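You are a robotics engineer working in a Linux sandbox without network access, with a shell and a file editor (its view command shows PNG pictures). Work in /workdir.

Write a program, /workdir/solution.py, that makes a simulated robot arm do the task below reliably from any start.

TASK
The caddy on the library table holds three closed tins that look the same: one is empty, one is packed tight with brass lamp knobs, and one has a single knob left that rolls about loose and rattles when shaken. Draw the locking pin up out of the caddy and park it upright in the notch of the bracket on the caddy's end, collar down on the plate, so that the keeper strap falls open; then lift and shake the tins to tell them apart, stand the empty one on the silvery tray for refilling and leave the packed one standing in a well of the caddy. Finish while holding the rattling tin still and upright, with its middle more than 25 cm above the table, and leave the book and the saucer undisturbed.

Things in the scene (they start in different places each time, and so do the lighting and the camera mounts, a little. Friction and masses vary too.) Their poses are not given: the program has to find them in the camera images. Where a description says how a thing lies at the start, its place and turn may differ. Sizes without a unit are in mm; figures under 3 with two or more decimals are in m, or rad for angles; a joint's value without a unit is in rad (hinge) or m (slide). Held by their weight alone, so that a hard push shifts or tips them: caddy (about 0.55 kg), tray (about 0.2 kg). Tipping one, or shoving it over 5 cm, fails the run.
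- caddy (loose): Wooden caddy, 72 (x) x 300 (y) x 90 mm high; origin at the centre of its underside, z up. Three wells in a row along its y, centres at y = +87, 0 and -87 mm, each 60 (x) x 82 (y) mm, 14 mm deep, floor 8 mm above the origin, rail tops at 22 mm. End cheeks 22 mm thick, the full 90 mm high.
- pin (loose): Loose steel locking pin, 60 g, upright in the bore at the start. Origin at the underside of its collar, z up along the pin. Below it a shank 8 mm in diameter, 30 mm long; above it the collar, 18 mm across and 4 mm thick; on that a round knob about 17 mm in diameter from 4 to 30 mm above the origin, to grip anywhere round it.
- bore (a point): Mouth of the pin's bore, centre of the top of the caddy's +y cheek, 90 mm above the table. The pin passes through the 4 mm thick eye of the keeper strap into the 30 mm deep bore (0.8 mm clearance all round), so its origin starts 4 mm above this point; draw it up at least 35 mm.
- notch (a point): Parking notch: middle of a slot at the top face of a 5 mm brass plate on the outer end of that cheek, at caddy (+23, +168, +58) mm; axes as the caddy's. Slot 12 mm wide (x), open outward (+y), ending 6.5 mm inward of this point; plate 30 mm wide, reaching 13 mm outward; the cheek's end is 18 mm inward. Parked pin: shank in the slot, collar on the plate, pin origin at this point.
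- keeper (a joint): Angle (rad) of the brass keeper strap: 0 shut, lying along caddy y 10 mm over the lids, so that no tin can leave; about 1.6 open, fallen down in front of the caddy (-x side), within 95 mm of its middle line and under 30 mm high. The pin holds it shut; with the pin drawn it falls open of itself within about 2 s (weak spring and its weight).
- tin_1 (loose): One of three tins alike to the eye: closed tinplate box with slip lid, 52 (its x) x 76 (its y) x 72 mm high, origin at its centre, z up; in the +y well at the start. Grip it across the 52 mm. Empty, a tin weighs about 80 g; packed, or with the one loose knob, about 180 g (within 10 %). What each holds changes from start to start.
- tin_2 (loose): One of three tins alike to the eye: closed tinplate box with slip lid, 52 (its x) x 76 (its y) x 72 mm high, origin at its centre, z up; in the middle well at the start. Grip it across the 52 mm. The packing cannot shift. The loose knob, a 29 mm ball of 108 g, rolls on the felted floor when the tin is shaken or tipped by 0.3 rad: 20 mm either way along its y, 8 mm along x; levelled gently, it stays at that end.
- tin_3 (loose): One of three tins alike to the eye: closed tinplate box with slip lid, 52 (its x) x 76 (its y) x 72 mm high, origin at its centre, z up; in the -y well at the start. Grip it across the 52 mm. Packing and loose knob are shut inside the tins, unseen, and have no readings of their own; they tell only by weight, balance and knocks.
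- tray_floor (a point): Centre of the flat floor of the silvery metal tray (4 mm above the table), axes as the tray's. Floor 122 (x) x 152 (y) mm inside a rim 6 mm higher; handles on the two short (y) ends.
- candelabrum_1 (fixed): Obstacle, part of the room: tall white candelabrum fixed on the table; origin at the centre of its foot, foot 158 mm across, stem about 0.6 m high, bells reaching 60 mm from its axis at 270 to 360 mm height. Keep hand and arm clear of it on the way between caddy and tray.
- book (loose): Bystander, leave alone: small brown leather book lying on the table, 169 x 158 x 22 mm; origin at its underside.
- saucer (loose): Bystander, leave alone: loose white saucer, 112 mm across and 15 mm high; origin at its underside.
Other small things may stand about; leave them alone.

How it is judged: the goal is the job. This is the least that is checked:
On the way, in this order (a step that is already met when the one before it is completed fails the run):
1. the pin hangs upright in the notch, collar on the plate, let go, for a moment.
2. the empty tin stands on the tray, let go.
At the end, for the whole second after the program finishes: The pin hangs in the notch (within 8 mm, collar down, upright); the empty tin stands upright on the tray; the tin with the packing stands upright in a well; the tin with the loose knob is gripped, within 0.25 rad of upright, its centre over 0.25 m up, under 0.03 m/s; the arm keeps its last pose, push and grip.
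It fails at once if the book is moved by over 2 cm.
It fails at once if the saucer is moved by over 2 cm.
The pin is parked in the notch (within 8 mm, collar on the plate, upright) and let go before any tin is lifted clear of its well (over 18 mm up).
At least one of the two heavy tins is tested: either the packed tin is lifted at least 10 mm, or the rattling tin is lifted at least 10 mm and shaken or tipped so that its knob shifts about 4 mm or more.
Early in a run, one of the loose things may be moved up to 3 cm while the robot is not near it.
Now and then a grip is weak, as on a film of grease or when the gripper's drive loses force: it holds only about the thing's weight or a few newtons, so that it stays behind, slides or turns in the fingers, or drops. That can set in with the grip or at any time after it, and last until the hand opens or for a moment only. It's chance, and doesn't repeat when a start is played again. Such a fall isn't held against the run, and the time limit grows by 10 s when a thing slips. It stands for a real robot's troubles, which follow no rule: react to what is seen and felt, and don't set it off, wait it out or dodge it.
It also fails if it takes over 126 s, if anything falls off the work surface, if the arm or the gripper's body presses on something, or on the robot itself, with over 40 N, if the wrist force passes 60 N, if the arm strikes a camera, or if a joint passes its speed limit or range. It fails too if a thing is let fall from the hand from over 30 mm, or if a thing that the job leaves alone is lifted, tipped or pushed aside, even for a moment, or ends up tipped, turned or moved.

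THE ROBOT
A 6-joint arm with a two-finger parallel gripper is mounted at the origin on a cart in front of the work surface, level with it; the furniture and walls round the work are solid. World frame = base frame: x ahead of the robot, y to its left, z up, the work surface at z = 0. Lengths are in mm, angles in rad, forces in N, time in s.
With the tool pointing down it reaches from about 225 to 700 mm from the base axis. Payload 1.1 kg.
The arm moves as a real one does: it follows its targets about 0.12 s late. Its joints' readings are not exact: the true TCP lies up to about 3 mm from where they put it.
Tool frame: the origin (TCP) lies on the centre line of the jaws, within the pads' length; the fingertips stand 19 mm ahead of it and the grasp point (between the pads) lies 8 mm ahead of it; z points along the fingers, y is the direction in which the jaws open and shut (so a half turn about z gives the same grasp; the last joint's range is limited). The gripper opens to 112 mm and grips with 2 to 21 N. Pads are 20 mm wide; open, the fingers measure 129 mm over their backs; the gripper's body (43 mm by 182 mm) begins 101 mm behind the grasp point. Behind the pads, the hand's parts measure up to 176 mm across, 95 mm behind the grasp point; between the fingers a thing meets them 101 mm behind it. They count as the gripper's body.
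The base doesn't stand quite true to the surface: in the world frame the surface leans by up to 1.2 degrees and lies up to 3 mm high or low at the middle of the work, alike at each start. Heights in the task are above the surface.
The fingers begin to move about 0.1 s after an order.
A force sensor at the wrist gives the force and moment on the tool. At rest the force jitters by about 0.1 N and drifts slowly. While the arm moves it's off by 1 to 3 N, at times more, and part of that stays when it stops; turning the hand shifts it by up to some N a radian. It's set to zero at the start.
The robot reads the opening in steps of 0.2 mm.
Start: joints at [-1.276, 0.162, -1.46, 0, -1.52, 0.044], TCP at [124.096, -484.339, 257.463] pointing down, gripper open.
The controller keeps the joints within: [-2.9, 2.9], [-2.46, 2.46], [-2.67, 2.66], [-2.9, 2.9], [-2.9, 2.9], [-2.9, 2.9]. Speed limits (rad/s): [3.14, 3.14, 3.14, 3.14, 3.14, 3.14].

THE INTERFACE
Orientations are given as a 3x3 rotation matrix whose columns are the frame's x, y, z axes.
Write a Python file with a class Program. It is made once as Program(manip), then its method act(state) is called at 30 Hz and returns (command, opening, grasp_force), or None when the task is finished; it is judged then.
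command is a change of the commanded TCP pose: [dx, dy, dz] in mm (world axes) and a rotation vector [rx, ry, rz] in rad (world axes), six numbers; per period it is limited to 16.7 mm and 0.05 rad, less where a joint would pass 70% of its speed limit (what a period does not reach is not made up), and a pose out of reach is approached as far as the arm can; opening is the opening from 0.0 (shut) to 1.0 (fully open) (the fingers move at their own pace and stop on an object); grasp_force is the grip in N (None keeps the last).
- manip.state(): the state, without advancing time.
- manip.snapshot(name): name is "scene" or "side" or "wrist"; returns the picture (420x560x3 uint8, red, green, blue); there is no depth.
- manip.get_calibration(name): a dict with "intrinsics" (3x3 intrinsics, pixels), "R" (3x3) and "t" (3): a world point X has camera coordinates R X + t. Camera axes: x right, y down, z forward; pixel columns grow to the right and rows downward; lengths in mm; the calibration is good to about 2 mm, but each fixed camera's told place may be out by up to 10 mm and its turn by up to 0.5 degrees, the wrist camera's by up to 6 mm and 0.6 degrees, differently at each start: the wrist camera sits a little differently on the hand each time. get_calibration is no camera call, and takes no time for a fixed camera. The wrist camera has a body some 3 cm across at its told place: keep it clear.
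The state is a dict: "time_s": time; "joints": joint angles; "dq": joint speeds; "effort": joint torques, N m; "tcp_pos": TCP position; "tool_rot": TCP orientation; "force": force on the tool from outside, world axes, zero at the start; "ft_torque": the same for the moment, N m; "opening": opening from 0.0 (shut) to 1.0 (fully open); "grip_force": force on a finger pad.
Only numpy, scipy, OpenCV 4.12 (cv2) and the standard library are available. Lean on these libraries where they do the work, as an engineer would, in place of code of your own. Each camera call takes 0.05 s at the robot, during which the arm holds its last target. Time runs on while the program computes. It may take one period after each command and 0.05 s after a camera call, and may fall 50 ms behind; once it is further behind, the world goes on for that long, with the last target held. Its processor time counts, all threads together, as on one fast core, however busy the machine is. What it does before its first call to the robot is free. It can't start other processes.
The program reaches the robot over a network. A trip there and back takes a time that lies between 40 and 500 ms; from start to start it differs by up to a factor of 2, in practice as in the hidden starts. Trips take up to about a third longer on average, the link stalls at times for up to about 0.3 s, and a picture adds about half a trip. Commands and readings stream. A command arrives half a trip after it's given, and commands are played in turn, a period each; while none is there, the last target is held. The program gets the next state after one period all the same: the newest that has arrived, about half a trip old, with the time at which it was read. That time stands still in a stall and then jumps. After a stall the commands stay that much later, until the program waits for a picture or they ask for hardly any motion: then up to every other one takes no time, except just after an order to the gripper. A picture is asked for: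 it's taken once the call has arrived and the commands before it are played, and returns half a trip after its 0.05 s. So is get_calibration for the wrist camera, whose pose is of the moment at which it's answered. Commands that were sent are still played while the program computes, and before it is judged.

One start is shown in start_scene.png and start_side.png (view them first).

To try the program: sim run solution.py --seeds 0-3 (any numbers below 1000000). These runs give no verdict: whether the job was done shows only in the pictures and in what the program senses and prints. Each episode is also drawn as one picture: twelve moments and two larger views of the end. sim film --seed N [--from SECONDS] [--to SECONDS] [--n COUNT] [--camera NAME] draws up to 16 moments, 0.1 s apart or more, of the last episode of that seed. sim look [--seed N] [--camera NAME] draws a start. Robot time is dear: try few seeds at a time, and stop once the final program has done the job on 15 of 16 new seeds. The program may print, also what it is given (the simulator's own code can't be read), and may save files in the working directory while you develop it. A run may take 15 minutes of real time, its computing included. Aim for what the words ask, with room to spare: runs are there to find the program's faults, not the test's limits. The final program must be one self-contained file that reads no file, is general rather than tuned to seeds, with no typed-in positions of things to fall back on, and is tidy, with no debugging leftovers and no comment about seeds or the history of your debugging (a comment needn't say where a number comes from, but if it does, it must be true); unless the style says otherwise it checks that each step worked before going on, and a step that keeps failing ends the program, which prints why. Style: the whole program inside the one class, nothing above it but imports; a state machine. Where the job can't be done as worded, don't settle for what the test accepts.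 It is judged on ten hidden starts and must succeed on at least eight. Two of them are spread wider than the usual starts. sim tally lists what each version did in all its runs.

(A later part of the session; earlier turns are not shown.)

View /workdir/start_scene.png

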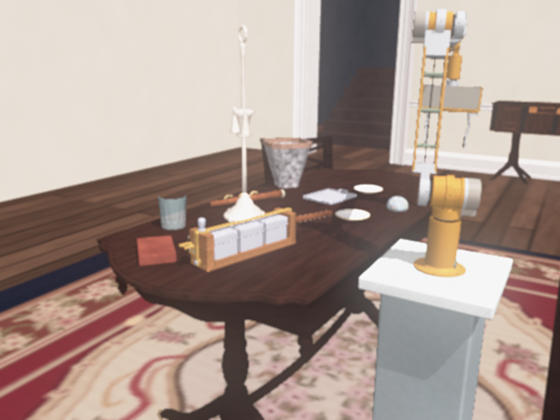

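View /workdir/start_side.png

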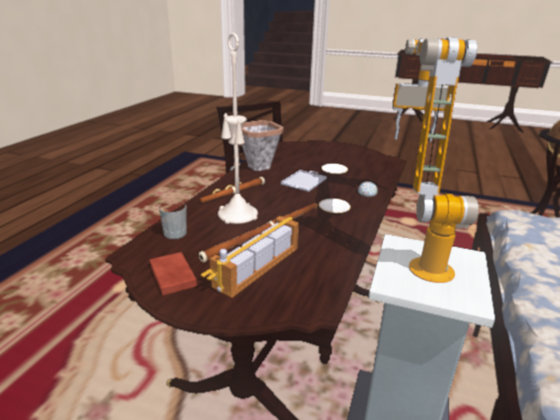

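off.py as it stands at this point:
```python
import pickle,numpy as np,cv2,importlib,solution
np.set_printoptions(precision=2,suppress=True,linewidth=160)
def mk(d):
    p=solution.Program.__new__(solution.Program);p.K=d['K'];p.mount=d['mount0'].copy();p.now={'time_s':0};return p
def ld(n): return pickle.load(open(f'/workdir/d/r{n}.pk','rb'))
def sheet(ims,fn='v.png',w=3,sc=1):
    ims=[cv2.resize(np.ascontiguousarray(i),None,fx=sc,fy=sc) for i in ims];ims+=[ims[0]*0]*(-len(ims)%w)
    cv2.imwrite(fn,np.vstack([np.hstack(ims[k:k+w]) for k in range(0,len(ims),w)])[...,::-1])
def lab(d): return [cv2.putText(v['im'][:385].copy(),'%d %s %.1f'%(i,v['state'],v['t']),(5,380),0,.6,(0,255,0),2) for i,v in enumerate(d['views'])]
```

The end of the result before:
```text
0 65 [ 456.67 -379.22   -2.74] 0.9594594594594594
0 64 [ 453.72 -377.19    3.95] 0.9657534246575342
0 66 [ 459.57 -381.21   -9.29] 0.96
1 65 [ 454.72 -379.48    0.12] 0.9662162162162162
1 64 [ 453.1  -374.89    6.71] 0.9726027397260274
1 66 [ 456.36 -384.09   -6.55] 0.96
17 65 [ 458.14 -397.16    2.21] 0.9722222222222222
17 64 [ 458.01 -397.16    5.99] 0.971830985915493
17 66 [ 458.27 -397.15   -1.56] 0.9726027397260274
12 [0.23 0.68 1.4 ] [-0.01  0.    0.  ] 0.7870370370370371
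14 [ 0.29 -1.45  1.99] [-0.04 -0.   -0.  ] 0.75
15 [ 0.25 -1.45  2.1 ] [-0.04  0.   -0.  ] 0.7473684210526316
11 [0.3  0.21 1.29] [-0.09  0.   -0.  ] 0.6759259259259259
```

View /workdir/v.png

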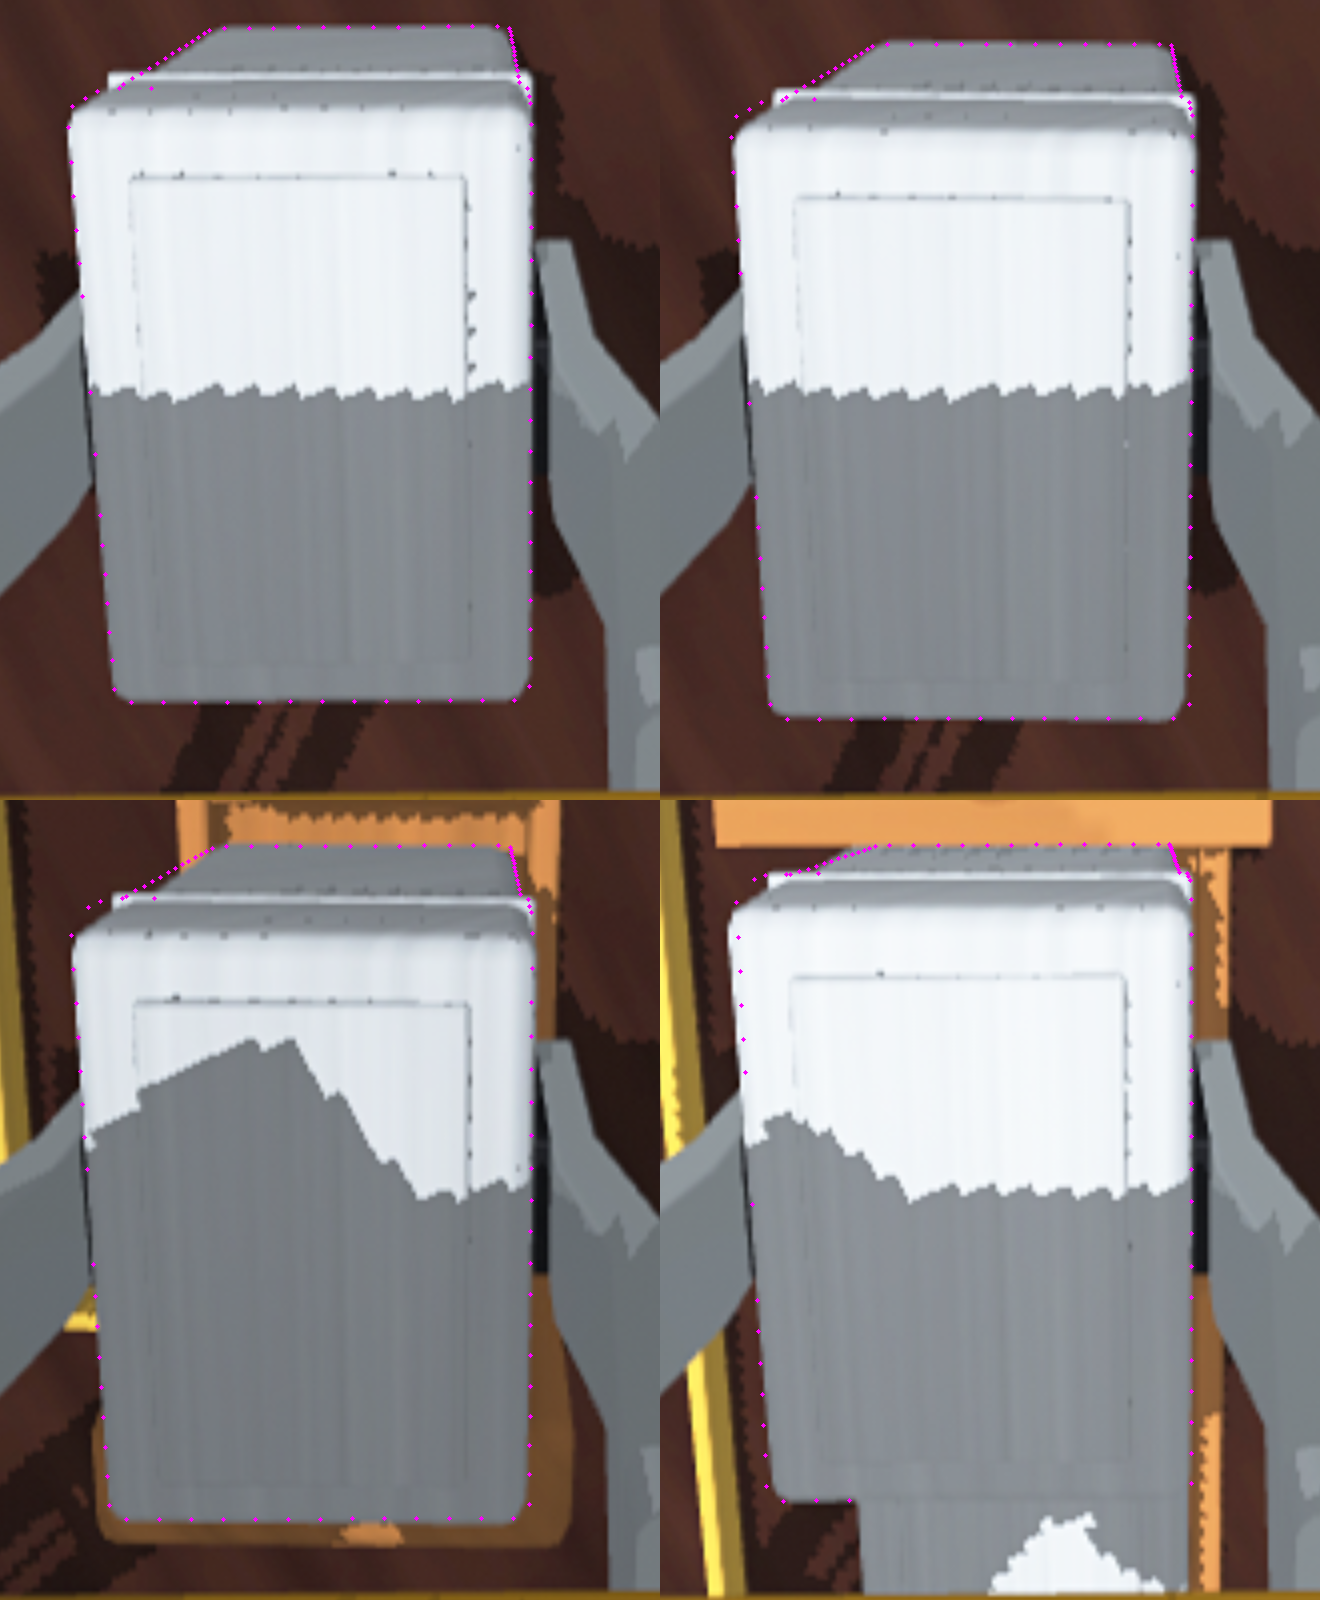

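```bash
cd /workdir; cat > solution.py <<'E'
import collections
import itertools
from types import SimpleNamespace

import cv2
import numpy as np
from scipy.optimize import least_squares
from scipy.spatial.transform import Rotation


class Program:
    """Parks the caddy's pin, sorts its three tins and ends holding the one that rattles.

    A state machine: each state is a generator that yields arm commands and returns the next state.

        survey -> locate_caddy -> sight_pin <-> (draw_pin -> park_pin)
        sight_pin -> choose_tin -> grip_tin -> lift_tin -> deliver_tin | return_tin | shake_tin
        shake_tin -> return_tin | hold_tin
        deliver_tin, return_tin -> find_tin -> choose_tin
        a tin that slips -> regrip_tin -> find_tin;  a tin that drops -> find_tin

    The empty tin is told by its weight. The rattling one is told by tipping it each way: its knob
    stays at the lower end, which shifts the moment at the wrist. Things are located by fitting
    the outlines of simple models to the wrist camera's picture. Poses are 4x4 matrices, in mm.
    """

    RATE = 30                 # commands per second
    STROKE = 112.0            # full opening of the jaws
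    GRIP = 15.0               # N
    TRIES = 4                 # failures of one kind that end the program
    PICTURE_ROWS = 360        # the gripper's body fills the wrist picture below this row

    # Caddy frame.
    WELLS = (87.0, 0.0, -87.0)
    WELL_FLOOR = 8.0
    BORE = (0.0, 139.0, 94.0)         # the pin's origin at the start
    NOTCH = (23.0, 168.0, 58.0)
    FRONT = -150.0                    # x of the free table beyond the fallen keeper

    KNOB_WIDTH, TIN_WIDTH, TIN_MIDDLE = 17.0, 52.0, 36.0
    PIN_GRASP, TIN_GRASP = 26.0, 16.0         # height of the TCP above the thing's origin
    LOW_CARRY, HIGH_CARRY = 58.0, 105.0       # tin's underside: clear of rails and keeper, of all the caddy
    HEAVY = 1.27                              # N, between the weights of an empty and a full tin
    KNOB_SHIFT = 0.042                        # N m, the loose knob's weight times its travel
    TIP = 0.45                                # rad

    # Tool frame in a thing's frame: pointing down, jaws along the thing's x.
    ACROSS = np.array([[0, 1, 0, 0], [1, 0, 0, 0], [0, 0, -1, 0], [0, 0, 0, 1.0]])

    # Models: boxes as (colour, low corner, high corner). A box without colour only hides others.
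    PADS = [("pad", (-9.2, 56, -15), (9.2, 58.3, 19)), ("pad", (-9.2, -58.3, -15), (9.2, -56, 19))]
    CADDY = [("wood", (-36, 128, 0), (36, 150, 90)),
             ("wood", (-35.5, -149.5, 0), (35.5, -128.5, 89.5)),
             ("wood", (-36, -128, 0), (36, 128, 22)),
             ("brass", (8, 150, 53), (17, 181, 58)),
             ("brass", (29, 150, 53), (38, 181, 58)),
             ("brass", (17, 150, 53), (29, 161.5, 58))
             ] + [(None, (-27, y - 39, 8), (27, y + 39, 80)) for y in WELLS]
    STRAP = [("brass", (-8, -157, 90), (4, 128, 94)), (None, (-14, 127, 90), (10, 157, 94))]
    TRAY = [("steel", (-65, -80, 0), (65, 80, 10))]
    TIN = [("tin", (-25.5, -37.5, -36), (25.5, 37.5, 22)), ("tin", (-26.2, -38.2, 22), (26.2, 38.2, 35.3))]

    class Dropped(Exception):
        """The jaws have shut on nothing."""

    class GiveUp(Exception):
        """A step keeps failing."""

    def __init__(self, manip):
        self.manip = manip
        self.now = manip.state()
        self.goal = self.tool()                   # the pose last commanded
        self.jaws = self.STROKE                   # the opening last commanded
        self.holding = None                       # width of the thing in the jaws
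        lens = manip.get_calibration("wrist")
        self.intrinsics = np.array(lens["intrinsics"])
        self.mount = self.frame(lens["R"], lens["t"]) @ self.tool()       # tool to camera
        self.caddy = self.tray = None             # poses in the world
        self.pin = None                           # position in the caddy's frame
        self.tins = [SimpleNamespace(well=y, kind=None, pose=None, shifts=[]) for y in self.WELLS]
        self.tin = None                           # the one being handled
        self.held = None                          # its pose in the tool frame
        self.delivered = False
        self.failures = collections.Counter()
        self.steps = self.survey()

    def act(self, state):
        self.now = state
        while True:
            try:
                return next(self.steps), self.jaws / self.STROKE, self.GRIP
            except StopIteration as end:
                if end.value is None:
                    return None
                self.steps = end.value()
            except self.Dropped:
                self.steps = self.dropped()
            except self.GiveUp as reason:
                self.say(f"giving up: {reason}")
                return None

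    def say(self, text):
        print(f"{self.now['time_s']:5.1f} s: {text}")

    def retry(self, state, reason):
        """Counts a failure and returns the state to go on with."""
        self.failures[reason] += 1
        if self.failures[reason] >= self.TRIES:
            raise self.GiveUp(reason)
        self.say(f"{reason}; trying again")
        return state

    # ---- States: finding things and parking the pin

    def survey(self):
        """Swings the hand round the base, looking outward, until the tray and the caddy are seen."""
        self.caddy = self.tray = None
        side = np.sign(self.bearing(self.goal))
        for bearing in side * np.array((0.7, 0.05, -0.6, -1.2)):
            yield from self.move(self.pose(turn=(0, 0, bearing)) @ self.pose((320, 0, 320), (np.pi, 0, 0))
                                 @ self.pose(turn=(0, 0.3, 0)), speed=450)
            view = yield from self.look()
            self.calibrate(view)
            if self.tray is None:
                self.tray = self.detect_tray(view)
            if self.caddy is None:
                self.caddy = self.detect_caddy(view)
            if self.tray is not None and self.caddy is not None:
                return self.locate_caddy
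        return self.retry(self.survey, "the caddy or the tray is not in sight")

    def locate_caddy(self):
        """Measures the whole caddy, and with it the table's lean, from straight above."""
        yield from self.move(self.over(self.caddy, -20, -15, 290))
        view = yield from self.look()
        self.calibrate(view)
        detected = self.detect_caddy(view)
        if detected is not None:
            self.caddy = detected
        if not self.track_caddy(view, reach=8, lean=0.012):
            return self.retry(self.survey, "the caddy's outline does not fit")
        return self.sight_pin

    def sight_pin(self):
        """Looks closely at the caddy's end to see where the pin is and whether the keeper is down."""
        self.jaws = self.STROKE
        yield from self.move(self.over(self.caddy, 0, 100, 160))
        yield from self.settle()
        view = yield from self.look()
        if not self.track_caddy(view, reach=8):
            return self.retry(self.locate_caddy, "the caddy has shifted")
        offset = self.detect_knob(view, self.NOTCH)
        if offset is not None:
            if np.linalg.norm(offset) > 6:
                self.pin = self.NOTCH + offset
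                return self.retry(self.draw_pin, "the pin hangs askew in the notch")
            if not self.keeper_is_down(view):
                yield from self.wait(1.0)
                return self.retry(self.sight_pin, "the keeper has not fallen open")
            self.say("pin parked, keeper open")
            return self.choose_tin
        offset = self.detect_knob(view, self.BORE)
        if offset is None or np.linalg.norm(offset) > 4:
            return self.retry(self.locate_caddy, "the pin is neither in its bore nor in the notch")
        self.pin = self.BORE
        return self.draw_pin

    def draw_pin(self):
        """Lifts the pin so far that its shank is out even if the knob slides to the fingertips."""
        grasp = self.over(self.caddy, *self.pin[:2], self.pin[2] + self.PIN_GRASP)
        clear = self.over(self.caddy, *self.pin[:2], self.BORE[2] + self.PIN_GRASP + 58)
        self.jaws = 40
        yield from self.move(self.over(self.caddy, *self.pin[:2], 152))
        yield from self.move(grasp, speed=100)
        yield from self.settle()
        if not (yield from self.grip(self.KNOB_WIDTH)):
            yield from self.release(40)
            yield from self.move(clear)
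            return self.retry(self.sight_pin, "no firm grip on the pin")
        yield from self.move(clear, speed=75)
        return self.park_pin

    def park_pin(self):
        """Lowers the shank through the slot by feel, until the collar lands on the plate."""
        blocked = "the pin's shank missed the slot"
        x, y, z = np.add(self.NOTCH, (0, 1.5 + 2 * self.failures[blocked], self.PIN_GRASP))
        yield from self.move(self.over(self.caddy, x, y, self.BORE[2] + self.PIN_GRASP + 58))
        yield from self.move(self.over(self.caddy, x, y, z + 36), speed=150)
        yield from self.settle()
        self.track_caddy((yield from self.look()), reach=4, least=0.2)
        yield from self.move(self.over(self.caddy, x, y, z + 36))
        gap = yield from self.lower(self.over(self.caddy, x, y, z), beyond=5)
        if gap > 24:
            return self.retry(self.park_pin, blocked)
        yield from self.release(36)
        yield from self.move(self.over(self.caddy, x, y, 150), speed=200)
        return self.sight_pin

    # ---- States: sorting the tins

    def choose_tin(self):
        """Looks for the empty tin first, and once that is on the tray for the rattling one."""
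        yield from self.move(self.over(self.caddy, -20, 10, 220))
        if not self.track_caddy((yield from self.look()), reach=12):
            return self.retry(self.locate_caddy, "the caddy has shifted")
        wanted = "heavy" if self.delivered else "empty"
        left = [tin for tin in self.tins if tin.kind in (None, wanted)]
        if not left:
            for tin in self.tins:
                if tin.kind != "empty":
                    tin.kind, tin.shifts = None, []
            return self.retry(self.choose_tin, "no tin rattles" if self.delivered else "no tin is light")
        self.tin = left[0]
        self.tin.pose = self.seat(self.tin)
        return self.grip_tin

    def grip_tin(self):
        """Grips the tin and weighs it just off its floor. A full one waits until the empty one is away."""
        tin = self.tin
        grasp = self.over(tin.pose, 0, 0, self.TIN_GRASP)
        self.held = np.linalg.inv(grasp) @ tin.pose
        self.jaws = 78
        yield from self.move(self.raised(grasp, 62))
        yield from self.move(grasp, speed=150)
        yield from self.settle()
        tare = yield from self.wrench()
        if not (yield from self.grip(self.TIN_WIDTH)):
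            yield from self.release(78)
            return self.retry(self.find_tin, "no firm grip on the tin")
        if tin.kind is None:
            yield from self.move(self.raised(grasp, 12), speed=50)
            yield from self.settle()
            weight = (tare - (yield from self.wrench()))[2]
            self.say(f"tin from the well at {tin.well:+.0f} mm pulls {weight:.2f} N")
            if weight > self.HEAVY:
                tin.kind = "heavy"
                if not self.delivered and self.is_seated(tin):
                    yield from self.move(grasp, speed=50)
                    yield from self.release(78)
                    yield from self.move(self.raised(grasp, 62))
                    return self.choose_tin
        tin.tare = tare
        return self.lift_tin

    def lift_tin(self):
        """Lifts the tin clear and makes sure that it came along; only then is a light one called empty."""
        tin = self.tin
        yield from self.move(self.raised(self.goal, self.LOW_CARRY - self.height()), speed=120)
        if not self.check_hold((yield from self.look())):
            return self.retry(self.regrip_tin, "the tin slid in the fingers")
        if tin.kind is None:
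            yield from self.settle()
            light = (tin.tare - (yield from self.wrench()))[2] < self.HEAVY
            if light and self.delivered:
                return self.retry(self.regrip_tin, "a second tin seems empty")
            tin.kind = "empty" if light else "heavy"
        if tin.kind == "empty":
            return self.deliver_tin
        yield from self.bring_to_front()
        if tin.kind == "packed" or not self.delivered:
            return self.return_tin
        return self.hold_tin if tin.kind == "rattling" else self.shake_tin

    def deliver_tin(self):
        """Carries the empty tin round the caddy's end, on the base's side, and stands it on the tray."""
        if np.linalg.norm(self.in_caddy(self.goal)[:2]) < 220:
            yield from self.bring_to_front()
        yield from self.move(self.raised(self.goal, self.HIGH_CARRY - self.height()))
        heading = self.bearing(self.tray) - 0.8
        quarter = max((self.pose(turn=(0, 0, k * np.pi / 2)) for k in range(4)),
                      key=lambda turn: (self.tray @ turn)[:2, 0] @ (np.cos(heading), np.sin(heading)))
        short = self.tray @ quarter @ self.pose((0, -90, self.TIN_MIDDLE + self.HIGH_CARRY))
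        yield from self.move(self.carrying(short), via=self.detour(short))
        view = yield from self.look()
        self.check_hold(view)
        self.tray, score = self.fit(view, self.TRAY, self.tray, (20, 20, 3, 0.002, 0.002, 0.1), 36)
        self.say(f"DBG tray {self.tray[:3,3].round(1)} {score:.2f}")
        if score < 0.5:
            return self.retry(self.deliver_tin, "the tray's outline does not fit")
        self.tin.pose = self.tray @ quarter @ self.pose((0, 0, 4 + self.TIN_MIDDLE))
        yield from self.move(self.carrying(self.raised(self.tin.pose, 60)))
        yield from self.stand(self.tin.pose, 14)
        yield from self.release(78)
        return self.find_tin

    def shake_tin(self):
        """Tips the tin each way, low over the table, and compares the moments once it is level again."""
        tin = self.tin
        level = self.caddy @ self.pose((self.FRONT, 0, self.TIN_MIDDLE + 28))
        yield from self.move(self.carrying(level))
        moments = []
        # Both swings end from the same side, so that what the motion leaves in the sensor cancels.
        for angles in ((self.TIP, 0), (-self.TIP, 0.1, 0)):
            for angle in angles:
                yield from self.move(self.carrying(level @ self.pose(turn=(angle, 0, 0))), spin=0.9)
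                yield from self.wait(0.4 if abs(angle) == self.TIP else 0)
            yield from self.settle()
            moments.append((yield from self.wrench(14))[3:] @ level[:3, 0])
        if not self.check_hold((yield from self.look())):
            return self.retry(self.regrip_tin, "the tin slid in the fingers")
        tin.shifts.append((moments[0] - moments[1]) / self.KNOB_SHIFT)
        shift = np.mean(tin.shifts)
        self.say(f"its balance shifts by {shift:.2f} of what the loose knob would do")
        if abs(shift - 0.5) < 0.2 and len(tin.shifts) < 3:
            return self.shake_tin
        tin.kind = "rattling" if shift > 0.5 else "packed"
        return self.hold_tin if tin.kind == "rattling" else self.return_tin

    def return_tin(self):
        """Slides a full tin back in from the front and stands it in its well."""
        tin = self.tin
        above = self.TIN_MIDDLE + self.LOW_CARRY
        yield from self.move(self.carrying(self.caddy @ self.pose((self.FRONT, tin.well, above))))
        yield from self.settle()
        yield from self.move(self.carrying(self.caddy @ self.pose((0, tin.well, above))), speed=180)
        tin.pose = self.seat(tin)
        gap = yield from self.stand(tin.pose, 20)
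        if gap > 8 and self.failures["the tin caught on a rail"] < 2:
            yield from self.move(self.raised(self.goal, 30))
            self.track_caddy((yield from self.look()), reach=6, least=0.25)
            return self.retry(self.lift_tin, "the tin caught on a rail")
        yield from self.release(78)
        return self.find_tin

    def hold_tin(self):
        """Raises the rattling tin and finishes once it is seen to sit upright in the still hand."""
        yield from self.move(self.carrying(self.caddy @ self.pose((self.FRONT, 0, 290))))
        yield from self.settle()
        if not self.check_hold((yield from self.look())):
            return self.retry(self.regrip_tin, "the tin slid in the fingers")
        self.say("holding the rattling tin: done")
        return None

    # ---- States: checking and recovery

    def regrip_tin(self):
        """Sets a slipping tin down on whatever is under it, so that it can be gripped afresh."""
        x, y, _ = self.in_caddy(self.goal @ self.held)
        if abs(x) < 20:
            self.tin.pose = self.seat(self.tin)
        else:
            axis = self.caddy[:3, :3].T @ self.goal[:3, 1]
            self.tin.pose = self.caddy @ self.pose((x, y, self.TIN_MIDDLE), (0, 0, np.arctan2(axis[1], axis[0])))
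        yield from self.stand(self.tin.pose, 25)
        yield from self.release(78)
        return self.find_tin

    def dropped(self):
        """Backs the empty hand away from where its load was lost."""
        was_pin, self.holding = self.holding == self.KNOB_WIDTH, None
        if not was_pin:
            self.tin.pose = self.tool() @ self.held
        yield from self.rise(170)
        if was_pin:
            return self.retry(self.sight_pin, "the pin slipped out of the fingers")
        return self.retry(self.find_tin, "the tin slipped out of the fingers")

    def find_tin(self):
        """Looks where the tin has ended up, and takes it again unless that is where it belongs."""
        tin = self.tin
        yield from self.rise(130)
        self.jaws = self.STROKE
        misses = self.failures["the tin is not standing anywhere in sight"]
        spot = self.frame(self.goal[:3, :3] @ self.ACROSS[:3, :3], tin.pose[:3, 3])
        spot = self.upright(spot, 0)
        yield from self.move(self.over(spot, -20, -30, 170 + 70 * misses))
        view = yield from self.look()
        found = self.detect_tin(view, spot)
        if found is None:
            return self.retry(self.find_tin, "the tin is not standing anywhere in sight")
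        tin.pose = found
        if tin.kind == "empty" and self.is_on_tray(tin):
            self.say("the empty tin stands on the tray")
            self.delivered = True
            return self.choose_tin
        if self.is_seated(tin):
            if tin.kind == "packed" or (tin.kind == "heavy" and not self.delivered):
                self.say(f"the {tin.kind} tin is back in its well")
                return self.choose_tin
            tin.pose = self.seat(tin)
        return self.retry(self.grip_tin, f"the tin from the well at {tin.well:+.0f} mm must be taken again")

    # ---- Handling a tin

    def seat(self, tin):
        return self.caddy @ self.pose((0, tin.well, self.WELL_FLOOR + self.TIN_MIDDLE))

    def is_seated(self, tin):
        offset = np.linalg.inv(self.seat(tin)) @ tin.pose
        return np.all(np.abs(offset[:3, 3]) < 7) and offset[2, 2] > np.cos(0.12) and abs(offset[0, 1]) < 0.2

    def is_on_tray(self, tin):
        offset = np.linalg.inv(self.tray) @ tin.pose
        extent = np.abs(offset[:2, 3]) + np.abs(offset[:2, :2]) @ (26, 38)
        return np.all(extent < (61, 76)) and offset[2, 2] > np.cos(0.12)

    def carrying(self, tin_pose):
        """The tool pose that puts the held tin at the given pose."""
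        return tin_pose @ np.linalg.inv(self.held)

    def height(self):
        """Height of the held tin's underside above the table."""
        return self.in_caddy(self.goal @ self.held)[2] - self.TIN_MIDDLE

    def bring_to_front(self):
        """Takes the tin to the front of the caddy: straight out from between its neighbours, else over the top."""
        x, y, _ = self.in_caddy(self.goal @ self.held)
        height = self.LOW_CARRY
        if x > -110 and (abs(x) > 20 or abs(y - self.tin.well) > 8):
            height = self.HIGH_CARRY
            yield from self.move(self.raised(self.goal, height - self.height()))
        place = self.pose((self.FRONT, np.clip(y, -95, 95), self.TIN_MIDDLE + height))
        yield from self.move(self.carrying(self.caddy @ place), speed=200)

    def detour(self, target):
        """A point that takes the way to the target inside the caddy's nearest corner, if that lies between."""
        corner = min((self.caddy @ self.pose((-36, y, 0)) for y in (-150, 150)), key=lambda T: np.hypot(*T[:2, 3]))
        if (self.bearing(corner) - self.bearing(self.goal)) * (self.bearing(corner) - self.bearing(target)) > 0:
            return None
        radius = np.hypot(*corner[:2, 3])
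        return np.r_[corner[:2, 3] * max(radius - 90, 260) / radius, self.goal[2, 3]]

    def stand(self, place, clearance):
        """Sets the held tin down at a place; returns how far above it the tin touched."""
        yield from self.move(self.carrying(self.raised(place, clearance)), speed=200)
        yield from self.settle()
        return (yield from self.lower(self.carrying(place), beyond=10))

    # ---- Motion and touch

    def step(self, target):
        """Commands one period's motion, and watches that the jaws still hold their load."""
        if self.holding and self.opening() < self.holding - 6:
            raise self.Dropped
        shift, turn = self.difference(self.goal, target)
        self.goal = target
        yield np.r_[shift, turn]

    def wait(self, seconds):
        for _ in range(round(seconds * self.RATE)):
            yield from self.step(self.goal)

    def move(self, target, speed=350, spin=1.2, via=None):
        """Moves smoothly to a pose, in a straight line or on a curve through a point."""
        start = self.goal
        shift, turn = self.difference(start, target)
        bulge = np.zeros(3)
        if via is not None:
            part = np.clip((via - start[:3, 3]) @ shift / (shift @ shift), 0.2, 0.8)
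            bulge = (via - start[:3, 3] - part * shift) / (part * (1 - part))
        length = np.linalg.norm(shift) + np.linalg.norm(bulge) / 4
        seconds = max(1.5 * length / speed, 1.5 * np.linalg.norm(turn) / spin, np.sqrt(length / 200),
                      np.sqrt(1.2 * np.linalg.norm(turn)))
        for u in np.linspace(0, 1, int(seconds * self.RATE) + 2)[1:]:
            share = u * u * (3 - 2 * u)
            yield from self.step(self.frame(Rotation.from_rotvec(share * turn).as_matrix() @ start[:3, :3],
                                            start[:3, 3] + share * shift + share * (1 - share) * bulge))

    def rise(self, height):
        """Goes straight up until the TCP is at least so high above the table."""
        yield from self.move(self.raised(self.goal, max(0, height - self.in_caddy(self.goal)[2])), speed=250)

    def settle(self):
        """Waits until the readings, which come late, show the arm at rest at its goal."""
        yield from self.wait(0.2)
        for _ in range(int(1.5 * self.RATE)):
            shift, turn = self.difference(self.goal, self.tool())
            if np.linalg.norm(shift) < 2 and np.linalg.norm(turn) < 0.01 and np.abs(self.now["dq"]).max() < 0.015:
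                return
            yield from self.step(self.goal)

    def wrench(self, samples=8):
        """Mean force and moment over so many fresh readings."""
        readings = {}
        while len(readings) < samples:
            yield from self.step(self.goal)
            readings[self.now["time_s"]] = np.r_[self.now["force"], self.now["ft_torque"]]
        return np.mean(list(readings.values()), axis=0)

    def lower(self, target, beyond):
        """Creeps down to the target and a little beyond until the load touches; returns the gap left."""
        up = self.caddy[:3, 2]
        gap = lambda T: (T[:3, 3] - target[:3, 3]) @ up
        free = (yield from self.wrench(4))[2]
        pushes = collections.deque(maxlen=3)
        while gap(self.tool()) > 1.5 - beyond and len(pushes) < 99:
            ahead = gap(self.goal)
            speed = 15 if ahead > 3 else 6 if ahead > -beyond else 0
            yield from self.step(self.raised(self.goal, -speed / self.RATE))
            pushes.append(self.now["force"][2] - free)
            if len(pushes) == 3 and min(pushes) > 1.2 or ahead <= -beyond:
                break
        yield from self.move(self.raised(self.goal, gap(self.tool()) - gap(self.goal)))
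        self.say(f"DBG gap {gap(self.goal):.1f} {np.round(pushes,1)}")
        return gap(self.goal)

    def grip(self, width):
        """Shuts the jaws; true if they press firmly on a thing of this width."""
        self.jaws = 0
        for _ in range(int(1.8 * self.RATE)):
            yield from self.step(self.goal)
            if self.now["grip_force"] > 0.7 * self.GRIP and abs(self.opening() - width) < 3:
                self.holding = width
                return True
        return False

    def release(self, width):
        """Opens the jaws to a width, once the arm has had time to catch up."""
        yield from self.wait(0.1)
        self.holding, self.jaws = None, width
        for _ in range(2 * self.RATE):
            yield from self.step(self.goal)
            if self.opening() > width - 8:
                return
        raise self.GiveUp("the jaws do not open")

    # ---- Geometry

    @staticmethod
    def frame(rotation, position):
        T = np.eye(4)
        T[:3, :3], T[:3, 3] = rotation, position
        return T

    @classmethod
    def pose(cls, shift=(0, 0, 0), turn=(0, 0, 0)):
        return cls.frame(cv2.Rodrigues(np.array(turn, float))[0], shift)

    @staticmethod
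    def difference(start, end):
        """Shift and rotation vector from one pose to another, in world axes."""
        return end[:3, 3] - start[:3, 3], Rotation.from_matrix(end[:3, :3] @ start[:3, :3].T).as_rotvec()

    @staticmethod
    def bearing(T):
        return np.arctan2(T[1, 3], T[0, 3])

    def tool(self):
        return self.frame(self.now["tool_rot"], self.now["tcp_pos"])

    def opening(self):
        return self.now["opening"] * self.STROKE

    def over(self, thing, x, y, z):
        """The tool pose with the TCP at a point of a thing's frame and the jaws along its x."""
        return thing @ self.pose((x, y, z)) @ self.ACROSS

    def raised(self, T, distance):
        return self.pose(distance * self.caddy[:3, 2]) @ T

    def in_caddy(self, T):
        return (np.linalg.inv(self.caddy) @ T)[:3, 3]

    def upright(self, T, height):
        """The pose with the same place and heading, standing square at a height above the table."""
        local = np.linalg.inv(self.caddy) @ T
        return self.caddy @ self.pose((*local[:2, 3], height), (0, 0, np.arctan2(local[1, 0], local[0, 0])))

    # ---- Vision: things

    def calibrate(self, view):
        """Corrects the camera's mount, so that the open fingers' pads appear where they are."""
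        pads, score = self.fit(view, self.PADS, view.tool, (5, 5, 3, 1e-4, 1e-4, 0.02), 14)
        self.say(f"DBG pads {(np.linalg.inv(view.tool) @ pads)[:3,3].round(2)} {score:.2f}")
        if score > 0.7:
            self.mount = self.mount @ np.linalg.inv(view.tool) @ pads

    def detect_tray(self, view):
        """The pose of a grey rectangle of the tray's size, or None."""
        mask = cv2.morphologyEx(view.masks["steel"], cv2.MORPH_CLOSE, np.ones((3, 3)))
        mask = cv2.morphologyEx(mask, cv2.MORPH_OPEN, cv2.getStructuringElement(cv2.MORPH_ELLIPSE, (13, 13)))
        for blob in self.blobs(view, mask, 5):
            centre, (width, length), yaw = self.rectangle(blob)
            if abs(width - 132) < 16 and abs(length - 164) < 18 and cv2.contourArea(blob) > 0.86 * width * length:
                guess = self.pose((*centre, 0), (0, 0, yaw))
                tray, score = self.fit(view, self.TRAY, guess, (10, 10, 4, 0.003, 0.003, 0.1), 6)
                self.say(f"DBG tray {width:.0f} {length:.0f} {tray[:3,3].round(1)} {yaw:.2f} {score:.2f}")
                if score > 0.6:
                    return tray
        return None

    def detect_caddy(self, view):
        """The caddy's pose, found from the long brass line of the shut strap, or None."""
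        fits = []
        for blob in self.blobs(view, cv2.morphologyEx(view.masks["brass"], cv2.MORPH_CLOSE, np.ones((3, 3))), 92):
            _, (width, length), _ = self.rectangle(blob)
            if 270 < length < 380 and width < 90:
                line = cv2.fitLine(blob, cv2.DIST_HUBER, 0, 0.01, 0.01).ravel().astype(float)
                for axis in (line[:2], -line[:2]):
                    origin = line[2:] + axis * (np.min((blob - line[2:]) @ axis) + 157)
                    guess = self.pose((*origin, 0), (0, 0, np.arctan2(-axis[0], axis[1])))
                    fits.append(self.fit(view, self.CADDY + self.STRAP, guess, (10, 10, 4, 0.005, 0.005, 0.1), 10))
        caddy, score = max(fits, key=lambda fit: fit[1], default=(None, 0))
        self.say(f"DBG caddy? {[round(float(f[1]),2) for f in fits]}")
        return caddy if score > 0.6 else None

    def track_caddy(self, view, reach, lean=0.001, least=0.5):
        """Refines the caddy's pose; false if too little of its outline is where it should be."""
        spread = (reach, reach, reach / 4, lean, lean, reach / 200)
        caddy, score = self.fit(view, self.CADDY, self.caddy, spread, reach)
        self.say(f"DBG caddy {caddy[:3,3].round(1)} {np.degrees(Rotation.from_matrix(caddy[:3,:3]).as_euler('xyz')).round(2)} {score:.2f}")
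        if score > least:
            self.caddy = caddy
        return score > least

    def detect_knob(self, view, place):
        """How far the pin's knob is from over a place on the caddy, or None if it is not there."""
        guess = self.caddy @ self.pose(np.add(place, (0, 0, 25)))
        knob, score = self.fit(view, self.knob_outline, guess, (5, 5, 1, 1e-4, 1e-4, 1e-4), 12)
        self.say(f"DBG knob {(np.linalg.inv(guess) @ knob)[:3, 3].round(1)} {score:.2f}")
        return (np.linalg.inv(guess) @ knob)[:3, 3] * (1, 1, 0) if score > 0.5 else None

    def keeper_is_down(self, view):
        """Whether the brass strap shows along the table in front of the caddy."""
        x, y = np.meshgrid(np.arange(-95, -62, 0.5), np.arange(110, 150, 4))
        pixels = self.project(self.camera(view) @ self.caddy, np.c_[x.ravel(), y.ravel(), np.full(x.size, 15)])
        brass = cv2.remap(view.masks["brass"], pixels.reshape(*x.shape, 2).astype(np.float32), None, cv2.INTER_NEAREST)
        return brass.any(axis=1).mean() > 0.5

    def check_hold(self, view):
        """Measures how the tin sits in the fingers; true if it has neither slid nor turned."""
        gripped = np.linalg.inv(self.over(np.eye(4), 0, 0, self.TIN_GRASP))
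        spread = (0.5, 6, 6, 0.15, 0.003, 0.003)
        for slid, turned in ((0, 0), (14, 0), (28, 0), (8, 0.3), (8, -0.3)):
            guess = view.tool @ gripped @ self.pose((0, 0, -slid), (turned, 0, 0))
            tin, score = self.fit(view, self.TIN, guess, spread, 14)
            change = np.linalg.inv(view.tool @ gripped) @ tin
            self.say(f"DBG hold {change[:3,3].round(1)} {change[2,1]:.3f} {score:.2f}")
            if score > 0.6:
                self.held = np.linalg.inv(view.tool) @ tin
                return abs(change[2, 3]) < 6 and abs(change[2, 1]) < 0.1
        return False

    def detect_tin(self, view, spot):
        """The pose of the handled tin, standing or leaning at or near a spot on the table, or None."""
        floor = self.WELL_FLOOR if abs(self.in_caddy(spot)[0]) < 20 else 0
        guesses = [self.raised(spot, floor + self.TIN_MIDDLE)]
        others = [self.seat(tin) for tin in self.tins if tin is not self.tin and tin.kind != "empty"]
        best, best_score = None, 0.5
        for guess in itertools.chain(guesses, self.lid_candidates(view, spot)):
            if any(np.linalg.norm(guess[:2, 3] - other[:2, 3]) < 40 for other in others):
                continue
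            tin, score = self.fit(view, self.TIN, guess, (8, 8, 6, 0.05, 0.05, 0.2), 12)
            self.say(f"DBG tin {self.in_caddy(tin).round(1)} {tin[:3,2].round(2)} {score:.2f}")
            if score > best_score:
                best, best_score = tin, score
            if score > 0.75:
                break
        return best

    def lid_candidates(self, view, spot):
        """Yields poses of standing tins whose lids best match the grey patches round a spot."""
        scale, half = 2.0, 90
        plane = self.camera(view) @ spot @ self.pose((-half * scale, -half * scale, 2 * self.TIN_MIDDLE))
        homography = self.intrinsics @ (plane[:3, [0, 1, 3]] * (scale, scale, 1))
        plan = cv2.warpPerspective(view.masks["steel"][:self.PICTURE_ROWS].astype(np.float32), homography,
                                   (2 * half, 2 * half), flags=cv2.WARP_INVERSE_MAP | cv2.INTER_LINEAR)
        x, y = (np.indices((55, 55))[::-1] - 27) * scale
        yaws = np.linspace(-np.pi / 2, np.pi / 2, 18, endpoint=False)
        matches = []
        for yaw in yaws:
            outside = np.maximum(np.abs(x * np.cos(yaw) + y * np.sin(yaw)) - 26,
                                 np.abs(y * np.cos(yaw) - x * np.sin(yaw)) - 38)
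            lid, ring = outside < 0, (outside > 0) & (outside < 8)
            matches.append(cv2.filter2D(plan, -1, lid / lid.sum() - ring / ring.sum()))
        match, turn = np.max(matches, axis=0), np.argmax(matches, axis=0)
        for _ in range(10):
            _, value, _, (col, row) = cv2.minMaxLoc(match)
            if value < 0.3:
                return
            cv2.circle(match, (col, row), 8, 0, -1)
            yield spot @ self.pose(((col - half) * scale, (row - half) * scale, self.TIN_MIDDLE),
                                   (0, 0, yaws[turn[row, col]]))

    # ---- Vision: pictures and outline fitting

    def look(self):
        """Takes a wrist picture once the arm has caught up with its commands."""
        yield from self.wait(0.3)
        image = self.manip.snapshot("wrist")
        self.now = self.manip.state()
        yield from self.step(self.goal)
        return self.segment(image, self.tool())

    @staticmethod
    def segment(image, tool):
        """Sorts the pixels by material. Overexposure turns both wood and brass yellower."""
        hue, saturation, value = cv2.split(cv2.cvtColor(image, cv2.COLOR_RGB2HSV))
        rgb = image.astype(np.float32)
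        yellow = hue >= np.where(value > 250, 23, 19)
        steel = (saturation < 48) & (value > 70)
        masks = {"brass": yellow & (hue <= 35) & (saturation > 90) & (value > 70),
                 "wood": ~yellow & (hue >= 9) & (saturation > 90) & (value > 85),
                 "pad": (value < 75) & (rgb[..., 0] - rgb[..., 2] < 12),
                 "steel": steel,
                 "tin": steel}
        return SimpleNamespace(rgb=rgb, tool=tool, masks={name: m.astype(np.uint8) for name, m in masks.items()})

    def camera(self, view):
        """World to camera."""
        return self.mount @ np.linalg.inv(view.tool)

    def project(self, T, points):
        pixels = (points @ T[:3, :3].T + T[:3, 3]) @ self.intrinsics.T
        return pixels[:, :2] / pixels[:, 2:]

    def blobs(self, view, mask, height):
        """Yields the outlines of a mask's patches, cast onto a level plane of the world."""
        eye = np.linalg.inv(self.camera(view))
        for contour in cv2.findContours(mask[:self.PICTURE_ROWS], cv2.RETR_EXTERNAL, cv2.CHAIN_APPROX_NONE)[0]:
            if len(contour) > 40:
                rays = np.c_[contour[:, 0], np.ones(len(contour))] @ np.linalg.inv(self.intrinsics).T @ eye[:3, :3].T
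                yield (eye[:2, 3] + rays[:, :2] * (height - eye[2, 3]) / rays[:, 2:]).astype(np.float32)

    @staticmethod
    def rectangle(blob):
        """Centre, (width, length) and heading of the short side of the rectangle round a blob."""
        centre, size, degrees = cv2.minAreaRect(blob)
        return centre, sorted(size), np.radians(degrees + 90 * (size[0] > size[1]))

    @staticmethod
    def knob_outline():
        """Points, tangents, outward directions and colours round the pin's knob."""
        angles = np.linspace(0, 2 * np.pi, 36, endpoint=False)
        outward = np.c_[np.cos(angles), np.sin(angles), np.zeros(36)]
        return 8.4 * outward, np.cross((0, 0, 1), outward), outward, np.full(36, "steel")

    @staticmethod
    def box_outline(boxes, eye):
        """Points, tangents, outward directions and colours along the boxes' visible silhouettes."""
        rows = []
        for index, (colour, *corners) in enumerate(boxes):
            corners = np.array(corners, float)
            facing = np.array([eye < corners[0], eye > corners[1]])
            axes = 0 if colour is None else 2 if colour == "tin" else 3       # a tin's upright edges are rounded
            for a, i, j in itertools.product(range(axes), (0, 1), (0, 1)):
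                b, c = (a + 1) % 3, (a + 2) % 3
                length = corners[1, a] - corners[0, a]
                if length < 6 or facing[i, b] == facing[j, c]:
                    continue
                edge = np.zeros((max(2, int(length / 4)), 10))
                edge[:, a] = np.linspace(corners[0, a] + 2, corners[1, a] - 2, len(edge))
                edge[:, [b, c, 3 + a, 9]] = corners[i, b], corners[j, c], 1, index
                edge[:, 6 + (c if facing[i, b] else b)] = 2 * (j if facing[i, b] else i) - 1
                rows.append(edge)
        rows = np.vstack(rows)
        for _, low, high in boxes:
            inner = np.array([np.add(low, 0.2), np.add(high, -0.2)])
            hits = (inner[:, None] - rows[:, :3]) / (eye - rows[:, :3] + 1e-9)
            rows = rows[np.maximum(hits.min(axis=0).max(axis=1), 0) >= hits.max(axis=0).min(axis=1)]
        return rows[:, :3], rows[:, 3:6], rows[:, 6:9], np.array([boxes[int(i)][0] for i in rows[:, 9]])

    def edges(self, view, model, T, reach):
        """Searches across a model's outline, so many pixels each way, for where its colour ends.

        Returns the outline points that found an edge, their normals and the edges in the picture,
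        and how many points lay in the picture at all.
        """
        points, along, outward, colours = model() if callable(model) else self.box_outline(model, np.linalg.inv(T)[:3, 3])
        pixels = self.project(T, points)
        normals = (self.project(T, points + along) - pixels)[:, ::-1] * (1, -1)
        normals *= np.sign(np.sum(normals * (self.project(T, points + outward) - pixels), axis=1))[:, None]
        normals /= np.linalg.norm(normals, axis=1)[:, None] + 1e-9
        offsets = np.arange(-reach - 2, reach + 2.1, 0.5)
        rays = (pixels[:, None] + offsets[:, None] * normals[:, None]).astype(np.float32)
        inside = np.zeros(rays.shape[:2], bool)
        for colour in set(colours):
            inside[colours == colour] = cv2.remap(view.masks[colour], rays[colours == colour], None, cv2.INTER_NEAREST)
        profile = cv2.remap(view.rgb, rays, None, cv2.INTER_LINEAR, borderMode=cv2.BORDER_REPLICATE)
        slope = np.linalg.norm(np.gradient(profile, axis=1), axis=2)
        # A tin may stand against the tray or another tin, so a faint edge within grey counts a little.
        within_grey = np.minimum(slope[:, 4:-4], 8) * (colours == "tin")[:, None]
        merit = inside[:, :-8] * np.where(inside[:, 8:], within_grey, slope[:, 4:-4])
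        merit = merit / (1 + (offsets[4:-4] / reach) ** 2)
        around = merit.argmax(axis=1)[:, None] + np.arange(2, 7)
        weights = np.take_along_axis(slope, around, axis=1) ** 2 + 1e-9
        found = pixels + np.average(offsets[around], axis=1, weights=weights)[:, None] * normals
        shown = np.all((pixels > 2) & (pixels < (view.rgb.shape[1] - 3, self.PICTURE_ROWS)), axis=1)
        good = shown & (merit.max(axis=1) > 4)
        return points[good], normals[good], found[good], shown.sum()

    def fit(self, view, model, guess, spread, reach):
        """Fits a model's pose to the picture, searching ever closer to its outline.

        spread is the uncertainty of the guess along and about its own axes. Returns the pose and
        the share of the outline that lies on edges.
        """
        seen = self.camera(view) @ guess
        change = lambda x: self.pose(x[:3] * spread[:3], x[3:] * spread[3:])
        x = np.zeros(6)
        for radius in np.geomspace(reach, 2, int(2 * np.log2(reach))).round():
            points, normals, found, shown = self.edges(view, model, seen @ change(x), radius)
            if len(points) < 12:
                return guess, 0.0
            miss = lambda x: np.sum((self.project(seen @ change(x), points) - found) * normals, axis=1)
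            x = least_squares(lambda x: np.r_[np.arcsinh(4 * miss(x) / radius), 2 * x], x,
                              method="lm", ftol=1e-3, xtol=1e-3).x
        return guess @ change(x), np.sum(np.abs(miss(x)) < 1.5) / shown
E
sed -i 's/K=s.K,/K=s.intrinsics,/; s/opening=s.now\[.opening.\]\*112))/opening=s.now["opening"]*112,tin=s.tin and dict(vars(s.tin)),held=s.held))/' wrap.py
sed -i "s/p.K=d\['K'\]/p.intrinsics=d['K']/" off.py
python3 - <<'E'
from off import *
import time
from types import SimpleNamespace as N
d=ld(223276);p=mk(d);V=d['views']
def W(i):
    v=V[i];p.mount=v['mount'];p.caddy=v['caddy'];print('--',i);return p.segment(v['im'],v['tool'])
for i in (3,9):
    w=W(i);p.track_caddy(w,8);p.detect_knob(w,p.BORE);p.detect_knob(w,p.NOTCH);print(p.keeper_is_down(w))
for i in range(11,17):
    t=time.time();print(p.check_hold(W(i)),time.time()-t)
p.tins=[];p.tin=None
w=W(17);p.tray=V[17]['tray']
for dx in (0,10,40):
  t=time.time();p.detect_tin(w,p.upright(V[17]['tool']@p.ACROSS@p.pose((dx,60,0)),0));print(time.time()-t)
w=W(10)
for y in p.WELLS: p.detect_tin(w,p.caddy@p.pose((0,y,0)))
w=W(1);print('empty tray');p.caddy=V[10]['caddy'];p.detect_tin(w,p.upright(p.detect_tray(w),0))
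E
```

```text
-- 3
  0.0 s: DBG caddy [470.2 145.9  -6.2] [ -0.85   0.68 -25.76] 0.84
  0.0 s: DBG knob [0.4 4.  0.1] 0.61
  0.0 s: DBG knob [ 0.  0. -0.] 0.00
False
-- 9
  0.0 s: DBG caddy [471.  145.7  -6.5] [ -0.88   0.66 -25.75] 0.86
  0.0 s: DBG knob [0. 0. 0.] 0.00
  0.0 s: DBG knob [0.6 4.2 0.4] 0.86
True
-- 11
  0.0 s: DBG hold [0.1 1.9 1.2] -0.152 0.66
False 0.020351648330688477
-- 12
  0.0 s: DBG hold [0.2 0.9 0.9] -0.024 0.97
True 0.01623368263244629
-- 13
  0.0 s: DBG hold [0.2 2.2 0.6] -0.149 0.68
False 0.020442962646484375
-- 14
  0.0 s: DBG hold [ 0.3 -1.2  1.5] -0.045 0.95
True 0.016842365264892578
-- 15
  0.0 s: DBG hold [ 0.3 -1.6  1.8] -0.044 0.96
True 0.017904996871948242
-- 16
  0.0 s: DBG hold [ 0.3 -1.9  0.9] -0.029 0.84
True 0.014608383178710938
-- 17
  0.0 s: DBG tin [ 230.9 -483.2   22.9] [ 0.03 -0.    1.  ] 0.85
0.01584792137145996
  0.0 s: DBG tin [ 222.2 -491.    25.2] [0.02 0.01 1.  ] 0.36
  0.0 s: DBG tin [  91.3 -621.7   42.2] [0.   0.01 1.  ] 0.35
  0.0 s: DBG tin [  54.1 -505.6   46.9] [-0.03 -0.03  1.  ] 0.27
  0.0 s: DBG tin [  67.8 -512.4   42.6] [0.02 0.01 1.  ] 0.22
  0.0 s: DBG tin [  56.5 -492.6   48.5] [-0.01  0.08  1.  ] 0.32
  0.0 s: DBG tin [  73.7 -491.5   47.3] [ 0.01 -0.03  1.  ] 0.24
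  0.0 s: DBG tin [ 259.6 -273.2   31.6] [ 0.06 -0.    1.  ] 0.18
  0.0 s: DBG tin [ 229.2 -313.2   36.7] [0.07 0.   1.  ] 0.36
  0.0 s: DBG tin [ 227.4 -461.8   36.7] [-0.01  0.02  1.  ] 0.74
  0.0 s: DBG tin [ 187.5 -492.4   34.9] [0. 0. 1.] 0.62
  0.0 s: DBG tin [ 257.9 -499.7   37. ] [-0.01 -0.01  1.  ] 0.68
0.22580170631408691
  0.0 s: DBG tin [ 195.5 -506.6   23.9] [0.01 0.04 1.  ] 0.62
  0.0 s: DBG tin [ 247.  -298.1   31. ] [0.03 0.02 1.  ] 0.29
  0.0 s: DBG tin [ 109.1 -604.2   40.2] [0.02 0.02 1.  ] 0.21
  0.0 s: DBG tin [  54.6 -505.6   47.4] [-0.04 -0.03  1.  ] 0.30
  0.0 s: DBG tin [  68.1 -512.3   43. ] [0.03 0.01 1.  ] 0.21
  0.0 s: DBG tin [  56.3 -492.7   48.2] [-0.01  0.08  1.  ] 0.29
  0.0 s: DBG tin [  72.9 -490.5   45.8] [ 0.01 -0.03  1.  ] 0.21
  0.0 s: DBG tin [ 227.5 -461.9   36.7] [-0.01  0.03  1.  ] 0.74
  0.0 s: DBG tin [ 187.5 -492.4   34.9] [0. 0. 1.] 0.62
  0.0 s: DBG tin [ 257.9 -499.7   36.9] [-0.01 -0.01  1.  ] 0.68
  0.0 s: DBG tin [ 219.4 -535.    26.2] [-0.01  0.02  1.  ] 0.67
0.21492815017700195
-- 10
  0.0 s: DBG tin [-0.5 85.7 46.7] [ 0.02 -0.    1.  ] 0.88
  0.0 s: DBG tin [-0.8  0.2 43.9] [0.02 0.01 1.  ] 1.00
  0.0 s: DBG tin [ -0.4 -87.4  45.6] [0.03 0.04 1.  ] 0.99
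-- 1
empty tray
  0.0 s: DBG tray 133 180 [ 454.8 -379.6   -0. ] 0.23 0.97
  0.0 s: DBG tin [ 216.4 -479.3   37.6] [0.03 0.01 1.  ] 0.14
  0.0 s: DBG tin [  -6.5 -425.9   37.2] [-0.05  0.02  1.  ] 0.33
  0.0 s: DBG tin [  23.6 -417.2   37. ] [0.03 0.01 1.  ] 0.27
  0.0 s: DBG tin [ 177.2 -492.3   36.9] [0.01 0.   1.  ] 0.46
  0.0 s: DBG tin [ 226.8 -455.5   34.8] [ 0.02 -0.02  1.  ] 0.35
  0.0 s: DBG tin [ 188.1 -406.4   37.7] [-0.02  0.    1.  ] 0.43
  0.0 s: DBG tin [ 138.6 -444.7   37.2] [ 0.03 -0.01  1.  ] 0.43
  0.0 s: DBG tin [ 224.2 -471.8   35.6] [0.02 0.01 1.  ] 0.35
  0.0 s: DBG tin [ 136.4 -425.6   40.3] [0.08 0.02 1.  ] 0.35
  0.0 s: DBG tin [  -9.  -428.6   34.9] [ 0.01 -0.02  1.  ] 0.34
  0.0 s: DBG tin [ 195.4 -496.4   34.1] [0.02 0.01 1.  ] 0.43
```

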